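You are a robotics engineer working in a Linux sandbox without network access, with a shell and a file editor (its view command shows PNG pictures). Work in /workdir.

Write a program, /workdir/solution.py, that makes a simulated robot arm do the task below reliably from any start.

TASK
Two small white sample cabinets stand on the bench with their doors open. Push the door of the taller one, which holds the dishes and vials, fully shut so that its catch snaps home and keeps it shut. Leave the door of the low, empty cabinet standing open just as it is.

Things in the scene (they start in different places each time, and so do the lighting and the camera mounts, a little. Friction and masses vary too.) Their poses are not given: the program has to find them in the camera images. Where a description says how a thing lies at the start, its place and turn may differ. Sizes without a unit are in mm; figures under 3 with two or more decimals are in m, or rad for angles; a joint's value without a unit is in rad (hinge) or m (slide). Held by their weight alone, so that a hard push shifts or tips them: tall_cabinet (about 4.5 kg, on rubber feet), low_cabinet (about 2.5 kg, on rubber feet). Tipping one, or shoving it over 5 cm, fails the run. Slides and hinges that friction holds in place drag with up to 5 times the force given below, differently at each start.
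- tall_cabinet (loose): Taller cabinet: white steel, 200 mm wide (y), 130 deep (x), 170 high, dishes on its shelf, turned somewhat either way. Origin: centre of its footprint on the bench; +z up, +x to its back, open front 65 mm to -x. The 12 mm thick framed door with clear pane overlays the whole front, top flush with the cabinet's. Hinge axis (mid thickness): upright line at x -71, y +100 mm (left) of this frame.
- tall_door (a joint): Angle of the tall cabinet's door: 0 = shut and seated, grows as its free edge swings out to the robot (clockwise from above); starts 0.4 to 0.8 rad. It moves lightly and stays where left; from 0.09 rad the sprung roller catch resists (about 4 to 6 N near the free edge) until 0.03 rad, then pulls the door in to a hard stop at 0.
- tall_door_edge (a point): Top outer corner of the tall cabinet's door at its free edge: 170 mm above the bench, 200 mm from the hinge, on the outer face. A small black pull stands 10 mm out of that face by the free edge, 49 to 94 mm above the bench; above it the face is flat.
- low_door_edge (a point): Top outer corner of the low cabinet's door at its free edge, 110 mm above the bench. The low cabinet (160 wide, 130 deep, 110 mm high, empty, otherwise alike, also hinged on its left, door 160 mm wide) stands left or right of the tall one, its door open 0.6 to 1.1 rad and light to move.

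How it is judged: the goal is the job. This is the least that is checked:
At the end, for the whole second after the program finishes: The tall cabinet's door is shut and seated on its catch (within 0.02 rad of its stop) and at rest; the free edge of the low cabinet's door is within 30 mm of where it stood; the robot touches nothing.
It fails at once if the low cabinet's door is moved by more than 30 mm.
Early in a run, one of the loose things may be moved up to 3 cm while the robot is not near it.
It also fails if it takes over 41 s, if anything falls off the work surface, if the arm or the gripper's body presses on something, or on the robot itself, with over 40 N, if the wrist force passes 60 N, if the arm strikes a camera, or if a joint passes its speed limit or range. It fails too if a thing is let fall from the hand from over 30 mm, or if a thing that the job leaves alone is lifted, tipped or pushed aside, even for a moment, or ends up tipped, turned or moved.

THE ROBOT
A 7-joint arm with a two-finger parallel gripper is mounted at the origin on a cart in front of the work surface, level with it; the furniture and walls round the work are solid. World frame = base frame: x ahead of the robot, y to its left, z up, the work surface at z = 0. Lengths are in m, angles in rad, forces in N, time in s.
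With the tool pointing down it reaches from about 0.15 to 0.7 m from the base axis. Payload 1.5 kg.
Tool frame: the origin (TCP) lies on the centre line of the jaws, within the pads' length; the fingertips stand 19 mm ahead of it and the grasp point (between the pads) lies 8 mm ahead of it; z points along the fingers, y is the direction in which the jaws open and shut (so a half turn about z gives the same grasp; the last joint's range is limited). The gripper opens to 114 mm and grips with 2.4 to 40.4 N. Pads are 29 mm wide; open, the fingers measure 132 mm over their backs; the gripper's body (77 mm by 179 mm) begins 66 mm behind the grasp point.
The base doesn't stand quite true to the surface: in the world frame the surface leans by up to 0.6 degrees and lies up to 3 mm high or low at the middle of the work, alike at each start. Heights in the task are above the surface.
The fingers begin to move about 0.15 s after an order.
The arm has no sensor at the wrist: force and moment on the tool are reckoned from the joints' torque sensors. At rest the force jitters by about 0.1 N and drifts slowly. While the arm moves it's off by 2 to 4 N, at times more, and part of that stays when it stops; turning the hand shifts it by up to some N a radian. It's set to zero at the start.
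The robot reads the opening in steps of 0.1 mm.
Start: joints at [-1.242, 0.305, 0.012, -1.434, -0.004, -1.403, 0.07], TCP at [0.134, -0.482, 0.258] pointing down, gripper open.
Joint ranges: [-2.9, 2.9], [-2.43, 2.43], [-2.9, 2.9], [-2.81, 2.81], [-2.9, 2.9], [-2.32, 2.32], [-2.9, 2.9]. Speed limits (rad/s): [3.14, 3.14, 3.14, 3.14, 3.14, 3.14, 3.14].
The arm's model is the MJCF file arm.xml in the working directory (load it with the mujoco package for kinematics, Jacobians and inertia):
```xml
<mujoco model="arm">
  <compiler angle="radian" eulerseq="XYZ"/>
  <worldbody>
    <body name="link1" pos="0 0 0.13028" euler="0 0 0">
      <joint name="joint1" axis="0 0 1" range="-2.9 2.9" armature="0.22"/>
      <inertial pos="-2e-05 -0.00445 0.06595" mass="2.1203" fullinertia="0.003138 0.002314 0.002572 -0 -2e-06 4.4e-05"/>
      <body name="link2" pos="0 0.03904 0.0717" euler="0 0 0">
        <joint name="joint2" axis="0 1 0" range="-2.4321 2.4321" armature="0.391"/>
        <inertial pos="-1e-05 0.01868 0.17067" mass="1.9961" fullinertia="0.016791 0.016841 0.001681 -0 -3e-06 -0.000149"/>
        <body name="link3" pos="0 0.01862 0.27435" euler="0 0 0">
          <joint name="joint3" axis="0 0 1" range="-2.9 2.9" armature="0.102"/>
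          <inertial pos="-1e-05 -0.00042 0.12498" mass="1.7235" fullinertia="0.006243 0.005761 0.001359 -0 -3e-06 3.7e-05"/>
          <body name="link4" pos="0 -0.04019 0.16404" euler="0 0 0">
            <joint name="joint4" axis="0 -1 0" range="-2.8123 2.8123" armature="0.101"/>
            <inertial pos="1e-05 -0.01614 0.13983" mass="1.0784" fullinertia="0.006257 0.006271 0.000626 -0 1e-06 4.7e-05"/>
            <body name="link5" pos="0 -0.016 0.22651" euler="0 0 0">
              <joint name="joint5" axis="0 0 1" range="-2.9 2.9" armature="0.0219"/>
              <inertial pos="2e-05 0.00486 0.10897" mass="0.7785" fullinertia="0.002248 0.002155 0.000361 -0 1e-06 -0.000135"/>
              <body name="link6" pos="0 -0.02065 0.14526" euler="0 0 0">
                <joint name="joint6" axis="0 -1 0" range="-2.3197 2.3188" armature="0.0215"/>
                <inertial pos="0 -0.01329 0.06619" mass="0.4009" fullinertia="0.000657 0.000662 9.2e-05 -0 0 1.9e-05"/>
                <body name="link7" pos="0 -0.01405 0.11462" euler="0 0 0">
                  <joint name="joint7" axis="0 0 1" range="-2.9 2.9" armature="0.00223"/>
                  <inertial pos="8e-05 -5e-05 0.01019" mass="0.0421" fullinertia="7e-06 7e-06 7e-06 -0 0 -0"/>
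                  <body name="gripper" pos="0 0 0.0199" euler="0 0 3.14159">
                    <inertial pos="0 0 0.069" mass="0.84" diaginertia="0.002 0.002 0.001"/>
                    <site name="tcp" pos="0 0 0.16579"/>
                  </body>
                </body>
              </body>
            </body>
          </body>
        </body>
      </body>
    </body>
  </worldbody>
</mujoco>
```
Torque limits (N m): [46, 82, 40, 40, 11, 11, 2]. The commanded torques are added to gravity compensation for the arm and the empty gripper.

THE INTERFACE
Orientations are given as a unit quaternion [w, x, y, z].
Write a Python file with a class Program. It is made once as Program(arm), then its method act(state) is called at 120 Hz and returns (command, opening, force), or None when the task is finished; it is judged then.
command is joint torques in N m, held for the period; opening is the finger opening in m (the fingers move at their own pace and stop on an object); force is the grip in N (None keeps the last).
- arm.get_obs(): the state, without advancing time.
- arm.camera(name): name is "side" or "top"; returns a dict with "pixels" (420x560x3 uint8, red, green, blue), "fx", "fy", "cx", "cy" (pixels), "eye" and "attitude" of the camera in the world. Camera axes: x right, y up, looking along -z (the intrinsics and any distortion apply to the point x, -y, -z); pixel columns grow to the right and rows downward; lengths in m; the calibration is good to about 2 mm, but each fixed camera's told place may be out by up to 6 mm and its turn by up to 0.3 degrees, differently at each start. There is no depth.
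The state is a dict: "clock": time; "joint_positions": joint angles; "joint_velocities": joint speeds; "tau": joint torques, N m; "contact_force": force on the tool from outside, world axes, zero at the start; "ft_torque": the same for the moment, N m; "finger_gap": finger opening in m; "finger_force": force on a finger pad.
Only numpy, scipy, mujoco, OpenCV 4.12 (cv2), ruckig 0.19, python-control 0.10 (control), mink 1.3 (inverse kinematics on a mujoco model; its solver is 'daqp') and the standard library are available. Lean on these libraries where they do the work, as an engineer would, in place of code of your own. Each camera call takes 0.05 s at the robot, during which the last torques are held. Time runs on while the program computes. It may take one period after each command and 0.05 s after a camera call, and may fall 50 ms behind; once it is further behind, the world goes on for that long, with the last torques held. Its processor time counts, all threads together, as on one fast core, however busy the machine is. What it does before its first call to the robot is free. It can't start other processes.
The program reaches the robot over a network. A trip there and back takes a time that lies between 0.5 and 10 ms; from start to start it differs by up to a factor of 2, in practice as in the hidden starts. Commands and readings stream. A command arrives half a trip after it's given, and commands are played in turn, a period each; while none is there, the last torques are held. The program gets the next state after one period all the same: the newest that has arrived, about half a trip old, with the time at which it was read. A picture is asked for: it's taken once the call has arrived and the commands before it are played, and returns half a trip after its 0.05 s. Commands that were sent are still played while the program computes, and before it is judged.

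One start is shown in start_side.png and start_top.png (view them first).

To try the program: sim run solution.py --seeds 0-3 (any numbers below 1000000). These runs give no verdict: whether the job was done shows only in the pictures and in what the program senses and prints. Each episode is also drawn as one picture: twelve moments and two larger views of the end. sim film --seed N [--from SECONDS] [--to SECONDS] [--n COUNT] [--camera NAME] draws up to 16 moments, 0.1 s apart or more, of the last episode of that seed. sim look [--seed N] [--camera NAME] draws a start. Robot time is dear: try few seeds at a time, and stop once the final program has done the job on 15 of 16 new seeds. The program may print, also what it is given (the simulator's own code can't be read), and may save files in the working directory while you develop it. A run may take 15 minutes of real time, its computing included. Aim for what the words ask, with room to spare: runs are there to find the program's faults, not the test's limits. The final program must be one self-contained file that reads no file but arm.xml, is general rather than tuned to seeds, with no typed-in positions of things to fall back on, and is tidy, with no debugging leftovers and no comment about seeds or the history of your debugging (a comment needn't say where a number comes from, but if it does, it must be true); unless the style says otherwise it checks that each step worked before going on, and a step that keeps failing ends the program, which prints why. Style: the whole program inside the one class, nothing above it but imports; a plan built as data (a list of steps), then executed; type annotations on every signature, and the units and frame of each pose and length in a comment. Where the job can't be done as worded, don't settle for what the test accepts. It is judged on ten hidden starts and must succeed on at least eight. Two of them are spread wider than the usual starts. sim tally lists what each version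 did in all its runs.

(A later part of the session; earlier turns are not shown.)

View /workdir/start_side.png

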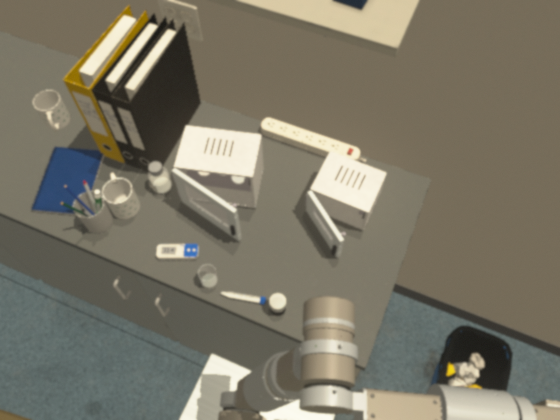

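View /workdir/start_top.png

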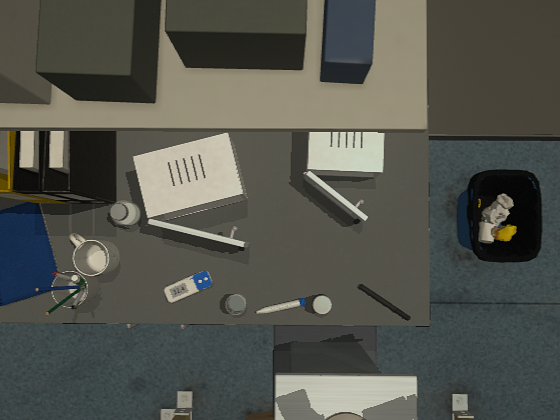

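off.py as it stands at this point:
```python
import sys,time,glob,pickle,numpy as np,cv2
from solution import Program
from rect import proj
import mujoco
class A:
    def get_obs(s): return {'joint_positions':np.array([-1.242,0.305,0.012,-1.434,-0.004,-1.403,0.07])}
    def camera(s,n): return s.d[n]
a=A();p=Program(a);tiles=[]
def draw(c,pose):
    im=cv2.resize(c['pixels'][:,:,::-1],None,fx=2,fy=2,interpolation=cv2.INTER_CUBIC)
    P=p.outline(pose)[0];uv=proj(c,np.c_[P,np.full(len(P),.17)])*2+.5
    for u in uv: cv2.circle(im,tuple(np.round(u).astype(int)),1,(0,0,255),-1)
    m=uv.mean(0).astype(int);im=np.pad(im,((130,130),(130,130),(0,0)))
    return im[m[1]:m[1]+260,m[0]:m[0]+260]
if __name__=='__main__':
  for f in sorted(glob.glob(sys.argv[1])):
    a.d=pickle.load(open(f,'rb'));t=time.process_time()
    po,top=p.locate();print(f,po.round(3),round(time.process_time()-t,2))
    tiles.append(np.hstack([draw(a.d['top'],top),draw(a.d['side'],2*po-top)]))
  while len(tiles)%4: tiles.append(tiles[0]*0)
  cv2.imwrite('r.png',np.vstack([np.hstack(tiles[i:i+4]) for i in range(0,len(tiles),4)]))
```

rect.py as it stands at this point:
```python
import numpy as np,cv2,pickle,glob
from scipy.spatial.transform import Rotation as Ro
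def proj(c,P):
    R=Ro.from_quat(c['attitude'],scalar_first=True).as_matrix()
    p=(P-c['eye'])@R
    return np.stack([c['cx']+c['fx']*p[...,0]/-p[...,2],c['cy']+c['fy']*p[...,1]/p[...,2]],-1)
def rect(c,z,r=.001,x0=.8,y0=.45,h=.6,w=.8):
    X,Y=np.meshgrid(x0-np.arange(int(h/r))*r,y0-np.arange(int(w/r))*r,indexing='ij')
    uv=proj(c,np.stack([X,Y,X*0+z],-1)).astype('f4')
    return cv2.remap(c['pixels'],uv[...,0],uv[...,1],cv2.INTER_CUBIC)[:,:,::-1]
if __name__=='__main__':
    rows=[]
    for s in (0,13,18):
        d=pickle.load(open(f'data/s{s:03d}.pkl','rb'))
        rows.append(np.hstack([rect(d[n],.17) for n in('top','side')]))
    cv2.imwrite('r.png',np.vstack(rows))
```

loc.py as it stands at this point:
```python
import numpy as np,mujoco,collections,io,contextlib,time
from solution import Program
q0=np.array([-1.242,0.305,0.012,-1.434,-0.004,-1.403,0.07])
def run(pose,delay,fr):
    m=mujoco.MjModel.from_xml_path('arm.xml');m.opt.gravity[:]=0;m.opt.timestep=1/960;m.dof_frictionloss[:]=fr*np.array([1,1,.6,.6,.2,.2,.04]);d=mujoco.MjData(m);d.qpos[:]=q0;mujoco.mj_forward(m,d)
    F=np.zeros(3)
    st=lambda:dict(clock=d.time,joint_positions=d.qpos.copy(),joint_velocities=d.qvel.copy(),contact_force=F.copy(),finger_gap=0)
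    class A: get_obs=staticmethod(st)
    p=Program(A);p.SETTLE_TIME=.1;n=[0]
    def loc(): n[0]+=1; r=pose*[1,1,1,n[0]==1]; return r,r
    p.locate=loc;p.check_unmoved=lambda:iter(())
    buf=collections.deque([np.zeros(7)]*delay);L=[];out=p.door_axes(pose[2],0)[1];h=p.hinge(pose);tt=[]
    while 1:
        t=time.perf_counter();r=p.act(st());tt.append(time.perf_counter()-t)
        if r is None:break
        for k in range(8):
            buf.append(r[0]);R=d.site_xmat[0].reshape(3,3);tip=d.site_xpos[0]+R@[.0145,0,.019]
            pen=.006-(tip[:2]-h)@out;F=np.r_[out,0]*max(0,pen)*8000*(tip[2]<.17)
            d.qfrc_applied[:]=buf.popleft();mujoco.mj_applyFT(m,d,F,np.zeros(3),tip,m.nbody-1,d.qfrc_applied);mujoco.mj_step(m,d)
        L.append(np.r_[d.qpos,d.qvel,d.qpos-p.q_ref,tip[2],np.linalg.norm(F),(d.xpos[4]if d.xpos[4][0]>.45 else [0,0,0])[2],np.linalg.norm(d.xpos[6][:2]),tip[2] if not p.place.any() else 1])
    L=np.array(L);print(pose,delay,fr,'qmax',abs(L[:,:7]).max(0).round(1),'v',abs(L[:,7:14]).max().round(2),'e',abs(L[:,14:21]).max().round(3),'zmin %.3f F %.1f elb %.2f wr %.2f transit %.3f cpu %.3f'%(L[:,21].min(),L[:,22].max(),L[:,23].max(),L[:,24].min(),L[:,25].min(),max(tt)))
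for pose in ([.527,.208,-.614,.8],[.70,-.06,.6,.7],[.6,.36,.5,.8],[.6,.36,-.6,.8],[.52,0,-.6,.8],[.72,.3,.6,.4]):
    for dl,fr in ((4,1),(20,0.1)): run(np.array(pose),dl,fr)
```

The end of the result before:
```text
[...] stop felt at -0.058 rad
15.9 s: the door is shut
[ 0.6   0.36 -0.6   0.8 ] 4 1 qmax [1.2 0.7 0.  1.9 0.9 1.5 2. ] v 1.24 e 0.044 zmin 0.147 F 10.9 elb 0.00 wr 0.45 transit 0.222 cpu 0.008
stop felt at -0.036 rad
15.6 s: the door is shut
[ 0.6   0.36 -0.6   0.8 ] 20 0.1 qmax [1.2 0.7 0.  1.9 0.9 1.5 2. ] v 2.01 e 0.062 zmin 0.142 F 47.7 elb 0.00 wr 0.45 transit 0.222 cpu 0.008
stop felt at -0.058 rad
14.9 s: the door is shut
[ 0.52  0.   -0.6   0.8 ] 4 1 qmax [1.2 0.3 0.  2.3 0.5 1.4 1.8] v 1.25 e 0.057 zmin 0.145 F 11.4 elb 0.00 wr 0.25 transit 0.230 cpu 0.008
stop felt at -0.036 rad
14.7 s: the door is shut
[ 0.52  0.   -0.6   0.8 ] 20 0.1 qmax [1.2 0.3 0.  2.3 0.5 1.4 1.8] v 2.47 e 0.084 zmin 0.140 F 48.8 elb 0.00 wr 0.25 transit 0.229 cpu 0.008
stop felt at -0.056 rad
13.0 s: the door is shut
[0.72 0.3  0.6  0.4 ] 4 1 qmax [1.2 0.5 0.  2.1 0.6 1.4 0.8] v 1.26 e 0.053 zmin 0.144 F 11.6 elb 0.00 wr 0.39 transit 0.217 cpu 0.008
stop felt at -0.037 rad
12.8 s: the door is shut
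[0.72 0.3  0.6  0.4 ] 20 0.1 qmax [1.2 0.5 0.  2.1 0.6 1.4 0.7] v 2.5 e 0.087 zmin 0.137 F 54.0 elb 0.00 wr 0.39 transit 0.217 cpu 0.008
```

```bash
cd /workdir; sed -i 's/((4,1),(20,0.1))/((11,0.3),)/' loc.py; python loc.py | grep qmax
cat > tail.py <<'E'


_Base = Program
import pickle as _pk
class Program(_Base):
    def __init__(s, arm):
        s.pics=[]; s.log=[]
        class W:
            get_obs=staticmethod(arm.get_obs)
            @staticmethod
            def camera(n):
                c=arm.camera(n); s.pics.append((n,s.state['clock'],c)); return c
        super().__init__(W)
    def act(s, st):
        if not s.log: s.arm.camera('top'); s.arm.camera('side')
        r=super().act(st)
        s.log.append(np.r_[st['clock'],st['joint_positions'],s.q_ref,st['contact_force'],s.place,st['finger_gap'],st['joint_velocities'],s.pose])
        if r is None:
            n='logs/%.5f.pkl'%abs(s.pics[1][2]['eye'][0]); _pk.dump((np.array(s.log),s.pics),open(n,'wb')); print('LOG',n)
        return r
E
mkdir -p logs; cat > go.sh <<'E'
cat solution.py tail.py > dev.py; sim run dev.py --seeds $1 | tee run.log
python - <<'P'
import re,os
for s,n in re.findall(r'seed (\d+):(?:(?!seed ).)*?LOG (\S+)',open('run.log').read(),re.S): os.rename(n,f'logs/s{int(s):03d}.pkl')
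P
E
bash go.sh 0-1
```

```text
[ 0.527  0.208 -0.614  0.8  ] 11 0.3 qmax [1.2 0.4 0.  2.2 0.7 1.4 2. ] v 1.25 e 0.067 zmin 0.146 F 12.7 elb 0.00 wr 0.32 transit 0.224 cpu 0.009
[ 0.7  -0.06  0.6   0.7 ] 11 0.3 qmax [1.2 0.5 0.  2.1 0.8 1.4 1.3] v 1.25 e 0.061 zmin 0.145 F 12.2 elb 0.00 wr 0.36 transit 0.218 cpu 0.008
[0.6  0.36 0.5  0.8 ] 11 0.3 qmax [1.2 0.3 0.  2.2 0.7 1.4 1.4] v 1.35 e 0.076 zmin 0.142 F 29.7 elb 0.00 wr 0.33 transit 0.218 cpu 0.009
[ 0.6   0.36 -0.6   0.8 ] 11 0.3 qmax [1.2 0.7 0.  1.9 0.9 1.5 2. ] v 1.25 e 0.041 zmin 0.146 F 22.3 elb 0.00 wr 0.45 transit 0.222 cpu 0.008
[ 0.52  0.   -0.6   0.8 ] 11 0.3 qmax [1.2 0.3 0.  2.3 0.5 1.4 1.8] v 1.24 e 0.068 zmin 0.145 F 12.4 elb 0.00 wr 0.25 transit 0.230 cpu 0.008
[0.72 0.3  0.6  0.4 ] 11 0.3 qmax [1.2 0.5 0.  2.1 0.6 1.4 0.8] v 1.25 e 0.059 zmin 0.143 F 14.2 elb 0.00 wr 0.39 transit 0.217 cpu 0.008
seed 0: ran (34.36 s, 0.5 s of it while the program computed)
  peaks (forces smoothed over 0.04 s; joint_speed as a share of its limit): {'wrist_N': 14.54, 'joint_speed': 0.45}
  printed:
    DBG fit 0.60 0.64 [ 0.0114 -0.0015]
    cabinet [x, y, yaw, door] = [ 0.593  0.183 -0.301  0.777]
    DBG recheck 0.0010 0.61
    stop felt at -0.029 rad
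    DBG fit 0.43 0.37 [ 0.0082 -0.001 ]
    cabinet [x, y, yaw, door] = [ 0.584  0.186 -0.329 -0.047]
    19.6 s: could not check the door is shut: it stands at -0.047 rad
    DBG fit 0.43 0.37 [ 0.0081 -0.0012]
    cabinet [x, y, yaw, door] = [ 0.584  0.186 -0.329 -0.048]
    DBG recheck 0.0008 0.43
    stop felt at -0.097 rad
    DBG fit 0.43 0.37 [ 0.0081 -0.0013]
    cabinet [x, y, yaw, door] = [ 0.584  0.186 -0.329 -0.048]
    33.1 s: could not check the door is shut: it stands at -0.048 rad
    giving up: no attempts or no time left
    LOG logs/0.09010.pkl
seed 1: ran (34.9 s, 0.52 s of it while the program computed)
  peaks (forces smoothed over 0.04 s; joint_speed as a share of its limit): {'wrist_N': 14.01, 'joint_speed': 0.45}
  printed:
    DBG fit 0.50 0.57 [-0.0024  0.0121]
    cabinet [x, y, yaw, door] = [0.642 0.015 0.199 0.733]
    DBG recheck 0.0003 0.50
    stop felt at -0.034 rad
    DBG fit 0.26 0.29 [-0.0021  0.012 ]
    cabinet [x, y, yaw, door] = [0.63  0.013 0.2   0.886]
    18.1 s: could not check the door is shut: it stands at 0.886 rad
    DBG fit 0.26 0.29 [-0.0021  0.0121]
    cabinet [x, y, yaw, door] = [0.63  0.013 0.201 0.839]
    DBG recheck 0.0000 0.26
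    stop felt at -0.113 rad
    DBG fit 0.26 0.29 [-0.002  0.012]
    cabinet [x, y, yaw, door] = [0.63  0.013 0.201 0.787]
    33.6 s: could not check the door is shut: it stands at 0.787 rad
    giving up: no attempts or no time left
    LOG logs/0.07254.pkl
seed 0 drawn, picture: /workdir/pics/film_22_0.png
seed 1 drawn, picture: /workdir/pics/film_22_1.png
2 run
```

View /workdir/pics/film_22_0.png

```bash
cd /workdir; python -c "import matplotlib" ; cat > an.py <<'E'
from off import *
import mink
def trace(f,t0,t1,dt=12):
    L,pics=pickle.load(open(f,'rb'))
    for r in L[(L[:,0]>t0)&(L[:,0]<t1)][::dt]:
        p.ik.update(r[1:8]);T=p.ik.get_transform_frame_to_world('tcp','site');tip=T.apply(np.array([.0145,0,.019]))
        po=r[29:33];al,out=p.door_axes(po[2],0);d=tip[:2]-p.hinge(po)
        print('%.2f'%r[0],'place',r[18:21].round(3),'act ang %.3f r %.3f z %.3f'%(np.arctan2(d@out-.006,d@al),np.linalg.norm(d),tip[2]),'F out %.1f al %.1f z %.1f'%(r[15:17]@out,r[15:17]@al,r[17]),'v %.2f'%abs(r[22:29]).max())
if __name__=='__main__': trace(sys.argv[1],float(sys.argv[2]),float(sys.argv[3]),int(sys.argv[4]))
E
python an.py logs/s000.pkl 4 17 15
python - <<'E'
from off import *
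from rect import rect
rows=[]
for s in (0,1):
    L,pics=pickle.load(open(f'logs/s{s:03d}.pkl','rb'));print([(n,round(t,1)) for n,t,c in pics])
    y=.35 if s==0 else .2
    rows.append(np.hstack([rect(pics[i][2],.17,.0007,.75,y,.35,.35) for i in (4,5,6)]))
cv2.imwrite('r.png',np.vstack(rows))
E
```

View /workdir/r.png

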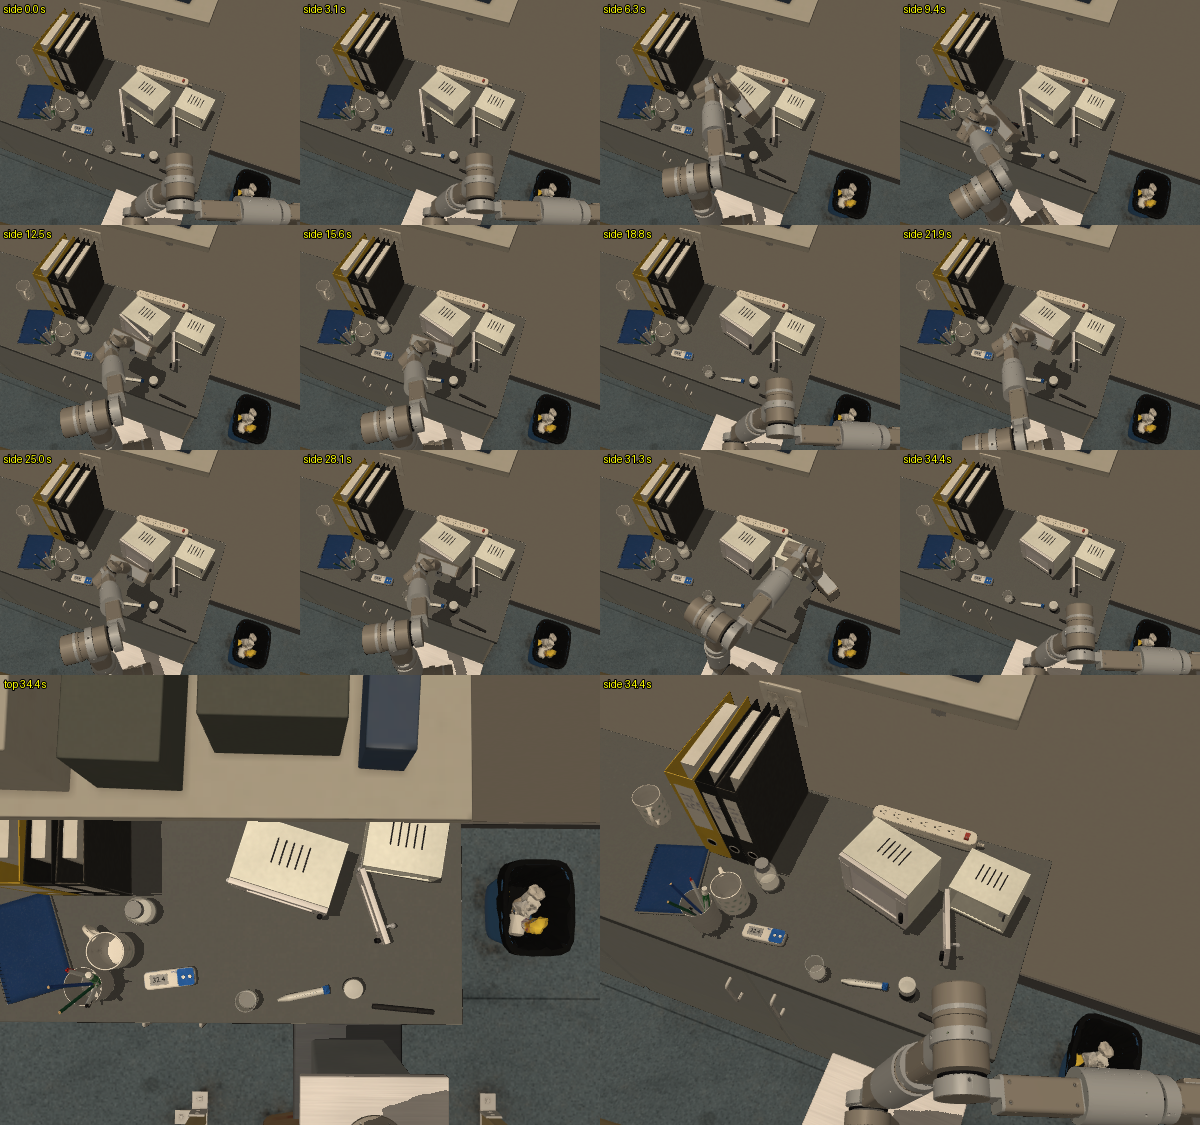

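```text
4.01 place [0. 0. 0.] act ang -0.349 r 0.631 z 0.234 F out -2.3 al -0.2 z -2.5 v 0.00
4.13 place [0. 0. 0.] act ang -0.349 r 0.631 z 0.234 F out -2.3 al -0.0 z -2.3 v 0.00
4.26 place [0. 0. 0.] act ang -0.349 r 0.631 z 0.234 F out -2.5 al -0.1 z -2.5 v 0.00
4.62 place [0. 0. 0.] act ang 0.174 r 0.897 z 0.234 F out -1.7 al -0.5 z -2.5 v 0.06
4.75 place [0. 0. 0.] act ang 0.172 r 0.892 z 0.235 F out 2.5 al 2.7 z -2.4 v 0.36
4.88 place [0. 0. 0.] act ang 0.138 r 0.865 z 0.236 F out 1.0 al 1.4 z -2.5 v 0.67
5.00 place [0. 0. 0.] act ang 0.106 r 0.825 z 0.235 F out 2.5 al 1.5 z -2.6 v 0.96
5.12 place [0. 0. 0.] act ang 0.072 r 0.776 z 0.231 F out 1.5 al 1.4 z -2.3 v 1.21
5.25 place [0. 0. 0.] act ang 0.028 r 0.720 z 0.228 F out 0.3 al 1.0 z -3.2 v 1.19
5.38 place [0. 0. 0.] act ang -0.007 r 0.671 z 0.227 F out 1.9 al 0.2 z -1.2 v 1.15
5.50 place [0. 0. 0.] act ang -0.041 r 0.615 z 0.227 F out 1.4 al 0.9 z -3.7 v 1.19
5.62 place [0. 0. 0.] act ang -0.070 r 0.555 z 0.226 F out 1.0 al 0.1 z -4.8 v 1.18
5.75 place [0. 0. 0.] act ang -0.087 r 0.497 z 0.226 F out 1.8 al -0.1 z -2.3 v 1.18
5.88 place [0. 0. 0.] act ang -0.094 r 0.437 z 0.226 F out 0.8 al 1.2 z -4.0 v 1.20
6.00 place [0. 0. 0.] act ang -0.084 r 0.378 z 0.226 F out 1.7 al -0.4 z -4.8 v 1.19
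6.12 place [0. 0. 0.] act ang -0.048 r 0.320 z 0.226 F out 1.5 al 2.1 z -4.4 v 1.19
6.25 place [0. 0. 0.] act ang 0.029 r 0.265 z 0.227 F out 2.9 al 0.7 z -4.0 v 1.18
6.38 place [0. 0. 0.] act ang 0.172 r 0.218 z 0.228 F out 0.7 al 1.1 z -3.6 v 1.18
6.50 place [0. 0. 0.] act ang 0.411 r 0.185 z 0.228 F out 3.4 al 2.9 z -3.6 v 1.15
6.62 place [0. 0. 0.] act ang 0.691 r 0.174 z 0.229 F out 4.2 al 1.5 z -3.4 v 0.87
6.75 place [0. 0. 0.] act ang 0.883 r 0.177 z 0.230 F out 4.4 al 1.5 z -3.8 v 0.54
6.88 place [0. 0. 0.] act ang 0.982 r 0.182 z 0.231 F out 4.8 al 0.3 z -4.5 v 0.23
7.00 place [0. 0. 0.] act ang 1.003 r 0.183 z 0.231 F out 4.1 al 1.6 z -3.8 v 0.03
7.12 place [0.777 0.04  0.23 ] act ang 0.997 r 0.183 z 0.231 F out 4.4 al 1.6 z -3.4 v 0.01
7.30 place [0.777 0.04  0.23 ] act ang 0.999 r 0.182 z 0.231 F out 3.7 al 1.5 z -4.0 v 0.01
7.42 place [0.777 0.04  0.23 ] act ang 0.999 r 0.182 z 0.231 F out 3.7 al 1.7 z -4.2 v 0.00
7.55 place [0.777 0.04  0.23 ] act ang 0.999 r 0.182 z 0.231 F out 3.5 al 1.3 z -4.0 v 0.07
7.67 place [0.777 0.04  0.226] act ang 1.001 r 0.182 z 0.229 F out 3.1 al 0.5 z -3.6 v 0.11
7.80 place [0.777 0.04  0.216] act ang 1.008 r 0.184 z 0.221 F out 2.9 al 0.8 z -3.1 v 0.22
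7.92 place [0.777 0.04  0.204] act ang 1.022 r 0.186 z 0.205 F out 2.6 al 1.8 z -4.9 v 0.22
8.05 place [0.777 0.04  0.191] act ang 1.027 r 0.188 z 0.190 F out 2.5 al 0.4 z -2.7 v 0.22
8.18 place [0.777 0.04  0.179] act ang 1.026 r 0.187 z 0.178 F out 3.7 al 2.0 z -3.1 v 0.23
8.30 place [0.777 0.04  0.166] act ang 1.020 r 0.185 z 0.166 F out 4.5 al 2.7 z -1.8 v 0.23
8.43 place [0.777 0.04  0.156] act ang 1.017 r 0.184 z 0.155 F out 4.5 al 2.8 z -2.7 v 0.26
8.55 place [0.777 0.04  0.151] act ang 1.017 r 0.183 z 0.150 F out 3.7 al 1.2 z -3.3 v 0.23
8.68 place [0.777 0.04  0.15 ] act ang 1.016 r 0.182 z 0.150 F out 3.8 al 2.2 z -3.4 v 0.14
8.80 place [0.777 0.038 0.15 ] act ang 1.012 r 0.182 z 0.150 F out 3.8 al 1.5 z -3.5 v 0.04
8.93 place [0.777 0.033 0.15 ] act ang 0.980 r 0.181 z 0.149 F out 3.7 al 1.1 z -3.1 v 0.10
9.05 place [0.777 0.028 0.15 ] act ang 0.944 r 0.181 z 0.148 F out 5.1 al 3.0 z -4.7 v 0.08
9.18 place [0.777 0.023 0.15 ] act ang 0.907 r 0.181 z 0.149 F out 4.1 al 1.3 z -3.2 v 0.09
9.30 place [0.777 0.018 0.15 ] act ang 0.880 r 0.181 z 0.150 F out 3.7 al 1.5 z -2.5 v 0.09
9.43 place [0.777 0.013 0.15 ] act ang 0.858 r 0.180 z 0.150 F out 4.5 al 1.8 z -4.1 v 0.16
9.55 place [0.777 0.008 0.15 ] act ang 0.835 r 0.179 z 0.150 F out 3.7 al 1.8 z -4.4 v 0.18
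9.68 place [0.777 0.003 0.15 ] act ang 0.809 r 0.178 z 0.150 F out 4.1 al 3.9 z -3.2 v 0.16
9.80 place [0.777 0.    0.15 ] act ang 0.792 r 0.178 z 0.150 F out 4.1 al 3.2 z -3.4 v 0.09
9.93 place [ 0.777 -0.     0.15 ] act ang 0.792 r 0.178 z 0.150 F out 3.6 al 3.4 z -2.2 v 0.03
10.05 place [ 0.762 -0.     0.15 ] act ang 0.786 r 0.178 z 0.150 F out 5.2 al 1.7 z -2.6 v 0.08
10.18 place [ 0.728 -0.     0.15 ] act ang 0.748 r 0.178 z 0.150 F out 2.9 al 0.9 z -4.0 v 0.16
10.30 place [ 0.693 -0.     0.15 ] act ang 0.706 r 0.178 z 0.150 F out 3.1 al 1.4 z -3.8 v 0.14
10.43 place [ 0.658 -0.     0.15 ] act ang 0.670 r 0.178 z 0.150 F out 4.3 al 0.2 z -3.7 v 0.16
10.55 place [ 0.623 -0.     0.15 ] act ang 0.634 r 0.178 z 0.150 F out 5.5 al 0.2 z -4.0 v 0.19
10.68 place [ 0.587 -0.     0.15 ] act ang 0.598 r 0.178 z 0.150 F out 4.0 al 1.1 z -3.9 v 0.20
10.80 place [ 0.552 -0.     0.15 ] act ang 0.562 r 0.178 z 0.150 F out 5.0 al 0.7 z -3.4 v 0.20
10.93 place [ 0.517 -0.     0.15 ] act ang 0.527 r 0.178 z 0.150 F out 5.7 al 0.6 z -4.8 v 0.20
11.05 place [ 0.482 -0.     0.15 ] act ang 0.491 r 0.178 z 0.150 F out 4.5 al 1.0 z -5.3 v 0.20
11.18 place [ 0.447 -0.     0.15 ] act ang 0.455 r 0.178 z 0.150 F out 5.8 al 2.2 z -5.7 v 0.19
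11.30 place [ 0.412 -0.     0.15 ] act ang 0.419 r 0.178 z 0.150 F out 7.0 al 2.2 z -5.5 v 0.19
11.43 place [ 0.377 -0.     0.15 ] act ang 0.383 r 0.178 z 0.150 F out 5.5 al 1.6 z -5.8 v 0.19
11.55 place [ 0.342 -0.     0.15 ] act ang 0.348 r 0.178 z 0.150 F out 5.5 al 0.5 z -5.0 v 0.20
11.68 place [ 0.307 -0.     0.15 ] act ang 0.311 r 0.178 z 0.150 F out 5.3 al 1.9 z -4.7 v 0.20
11.80 place [ 0.271 -0.     0.15 ] act ang 0.274 r 0.178 z 0.150 F out 3.8 al 0.8 z -4.9 v 0.20
11.93 place [ 0.236 -0.     0.15 ] act ang 0.239 r 0.178 z 0.150 F out 3.5 al 0.7 z -4.7 v 0.20
12.05 place [ 0.201 -0.     0.15 ] act ang 0.203 r 0.179 z 0.150 F out 5.0 al 2.7 z -5.8 v 0.21
12.18 place [ 0.169 -0.     0.15 ] act ang 0.170 r 0.179 z 0.151 F out 5.2 al 2.5 z -6.4 v 0.18
12.30 place [ 0.16 -0.    0.15] act ang 0.155 r 0.179 z 0.151 F out 6.6 al 2.2 z -5.2 v 0.08
12.43 place [ 0.16 -0.    0.15] act ang 0.156 r 0.179 z 0.151 F out 6.6 al 2.5 z -4.7 v 0.05
12.55 place [ 0.16 -0.    0.15] act ang 0.156 r 0.179 z 0.151 F out 5.9 al 2.3 z -4.3 v 0.00
12.68 place [ 0.153 -0.     0.15 ] act ang 0.156 r 0.179 z 0.151 F out 6.0 al 2.6 z -4.5 v 0.01
12.80 place [ 0.144 -0.     0.15 ] act ang 0.152 r 0.179 z 0.151 F out 5.5 al 1.6 z -4.1 v 0.05
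12.93 place [ 0.134 -0.     0.15 ] act ang 0.139 r 0.179 z 0.150 F out 5.0 al 3.5 z -3.2 v 0.07
13.05 place [ 0.124 -0.     0.15 ] act ang 0.126 r 0.178 z 0.150 F out 4.3 al 3.6 z -2.9 v 0.07
13.18 place [ 0.114 -0.     0.15 ] act ang 0.114 r 0.178 z 0.150 F out 5.3 al 3.2 z -2.9 v 0.07
13.30 place [ 0.104 -0.     0.15 ] act ang 0.104 r 0.178 z 0.150 F out 5.3 al 5.2 z -3.8 v 0.07
13.43 place [ 0.094 -0.     0.15 ] act ang 0.094 r 0.178 z 0.150 F out 7.4 al 4.1 z -3.3 v 0.06
13.55 place [ 0.085 -0.     0.15 ] act ang 0.086 r 0.178 z 0.150 F out 9.6 al 3.6 z -2.2 v 0.05
13.68 place [ 0.075 -0.     0.15 ] act ang 0.083 r 0.178 z 0.150 F out 11.4 al 4.4 z -1.0 v 0.05
13.80 place [ 0.065 -0.     0.15 ] act ang 0.076 r 0.178 z 0.150 F out 11.1 al 3.6 z -0.3 v 0.06
13.93 place [ 0.055 -0.     0.15 ] act ang 0.060 r 0.178 z 0.150 F out 11.2 al 3.7 z -0.4 v 0.09
14.05 place [ 0.045 -0.     0.15 ] act ang 0.040 r 0.178 z 0.150 F out 8.1 al 2.4 z -2.2 v 0.10
14.18 place [ 0.035 -0.     0.15 ] act ang 0.023 r 0.178 z 0.150 F out 6.0 al 2.9 z -3.5 v 0.08
14.30 place [ 0.026 -0.     0.15 ] act ang 0.013 r 0.177 z 0.150 F out 6.3 al 3.5 z -3.8 v 0.06
14.43 place [ 0.016 -0.     0.15 ] act ang 0.009 r 0.177 z 0.151 F out 5.6 al 4.2 z -3.9 v 0.05
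14.55 place [ 0.006 -0.     0.15 ] act ang 0.001 r 0.178 z 0.151 F out 6.3 al 4.4 z -4.0 v 0.06
14.68 place [-0.004 -0.     0.15 ] act ang -0.002 r 0.177 z 0.150 F out 8.3 al 3.5 z -3.6 v 0.03
14.80 place [-0.014 -0.     0.15 ] act ang -0.004 r 0.177 z 0.150 F out 11.2 al 3.8 z -1.2 v 0.07
14.93 place [-0.024 -0.     0.15 ] act ang -0.006 r 0.177 z 0.150 F out 14.3 al 4.0 z 1.9 v 0.10
15.05 place [-0.029  0.     0.15 ] act ang -0.007 r 0.177 z 0.150 F out 17.2 al 4.0 z 4.8 v 0.05
15.18 place [-0.029  0.003  0.15 ] act ang -0.007 r 0.177 z 0.150 F out 17.7 al 4.3 z 5.3 v 0.00
15.30 place [-0.029  0.012  0.15 ] act ang -0.001 r 0.177 z 0.150 F out 4.2 al 4.0 z -3.0 v 0.09
15.43 place [-0.029  0.025  0.15 ] act ang 0.061 r 0.183 z 0.147 F out 1.1 al 5.8 z -4.5 v 0.27
15.55 place [-0.029  0.035  0.15 ] act ang 0.174 r 0.177 z 0.148 F out 3.9 al 5.8 z -5.4 v 0.21
15.68 place [-0.029  0.04   0.15 ] act ang 0.205 r 0.180 z 0.149 F out 1.6 al 2.2 z -5.2 v 0.31
15.80 place [-0.029  0.04   0.15 ] act ang 0.196 r 0.181 z 0.150 F out 3.1 al 1.6 z -5.6 v 0.26
15.93 place [-0.029  0.04   0.152] act ang 0.190 r 0.183 z 0.151 F out 4.9 al 0.7 z -5.8 v 0.12
16.05 place [-0.029  0.04   0.16 ] act ang 0.188 r 0.184 z 0.156 F out 5.1 al 2.9 z -5.7 v 0.15
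16.18 place [-0.029  0.04   0.174] act ang 0.169 r 0.183 z 0.173 F out 3.3 al 3.1 z -6.4 v 0.37
16.30 place [-0.029  0.04   0.192] act ang 0.158 r 0.184 z 0.195 F out 4.1 al 3.8 z -5.3 v 0.51
16.43 place [-0.029  0.04   0.21 ] act ang 0.172 r 0.185 z 0.212 F out 4.0 al 2.8 z -6.2 v 0.55
16.55 place [-0.029  0.04   0.223] act ang 0.193 r 0.185 z 0.223 F out 2.9 al 1.5 z -4.9 v 0.53
16.68 place [-0.029  0.04   0.229] act ang 0.203 r 0.185 z 0.228 F out 4.5 al 2.8 z -5.4 v 0.36
16.80 place [-0.029  0.04   0.23 ] act ang 0.203 r 0.186 z 0.228 F out 4.5 al 3.1 z -6.7 v 0.15
16.93 place [0. 0. 0.] act ang 0.202 r 0.186 z 0.228 F out 3.5 al 3.4 z -5.8 v 0.03
[('top', 0.0), ('side', 0.0), ('top', 4.3), ('side', 4.3), ('top', 7.2), ('top', 19.1), ('side', 19.1), ('top', 19.8), ('side', 19.8), ('top', 22.3), ('top', 32.6), ('side', 32.6)]
[('top', 0.0), ('side', 0.0), ('top', 4.3), ('side', 4.3), ('top', 6.5), ('top', 17.7), ('side', 17.7), ('top', 18.4), ('side', 18.4), ('top', 20.6), ('top', 33.2), ('side', 33.2)]
```

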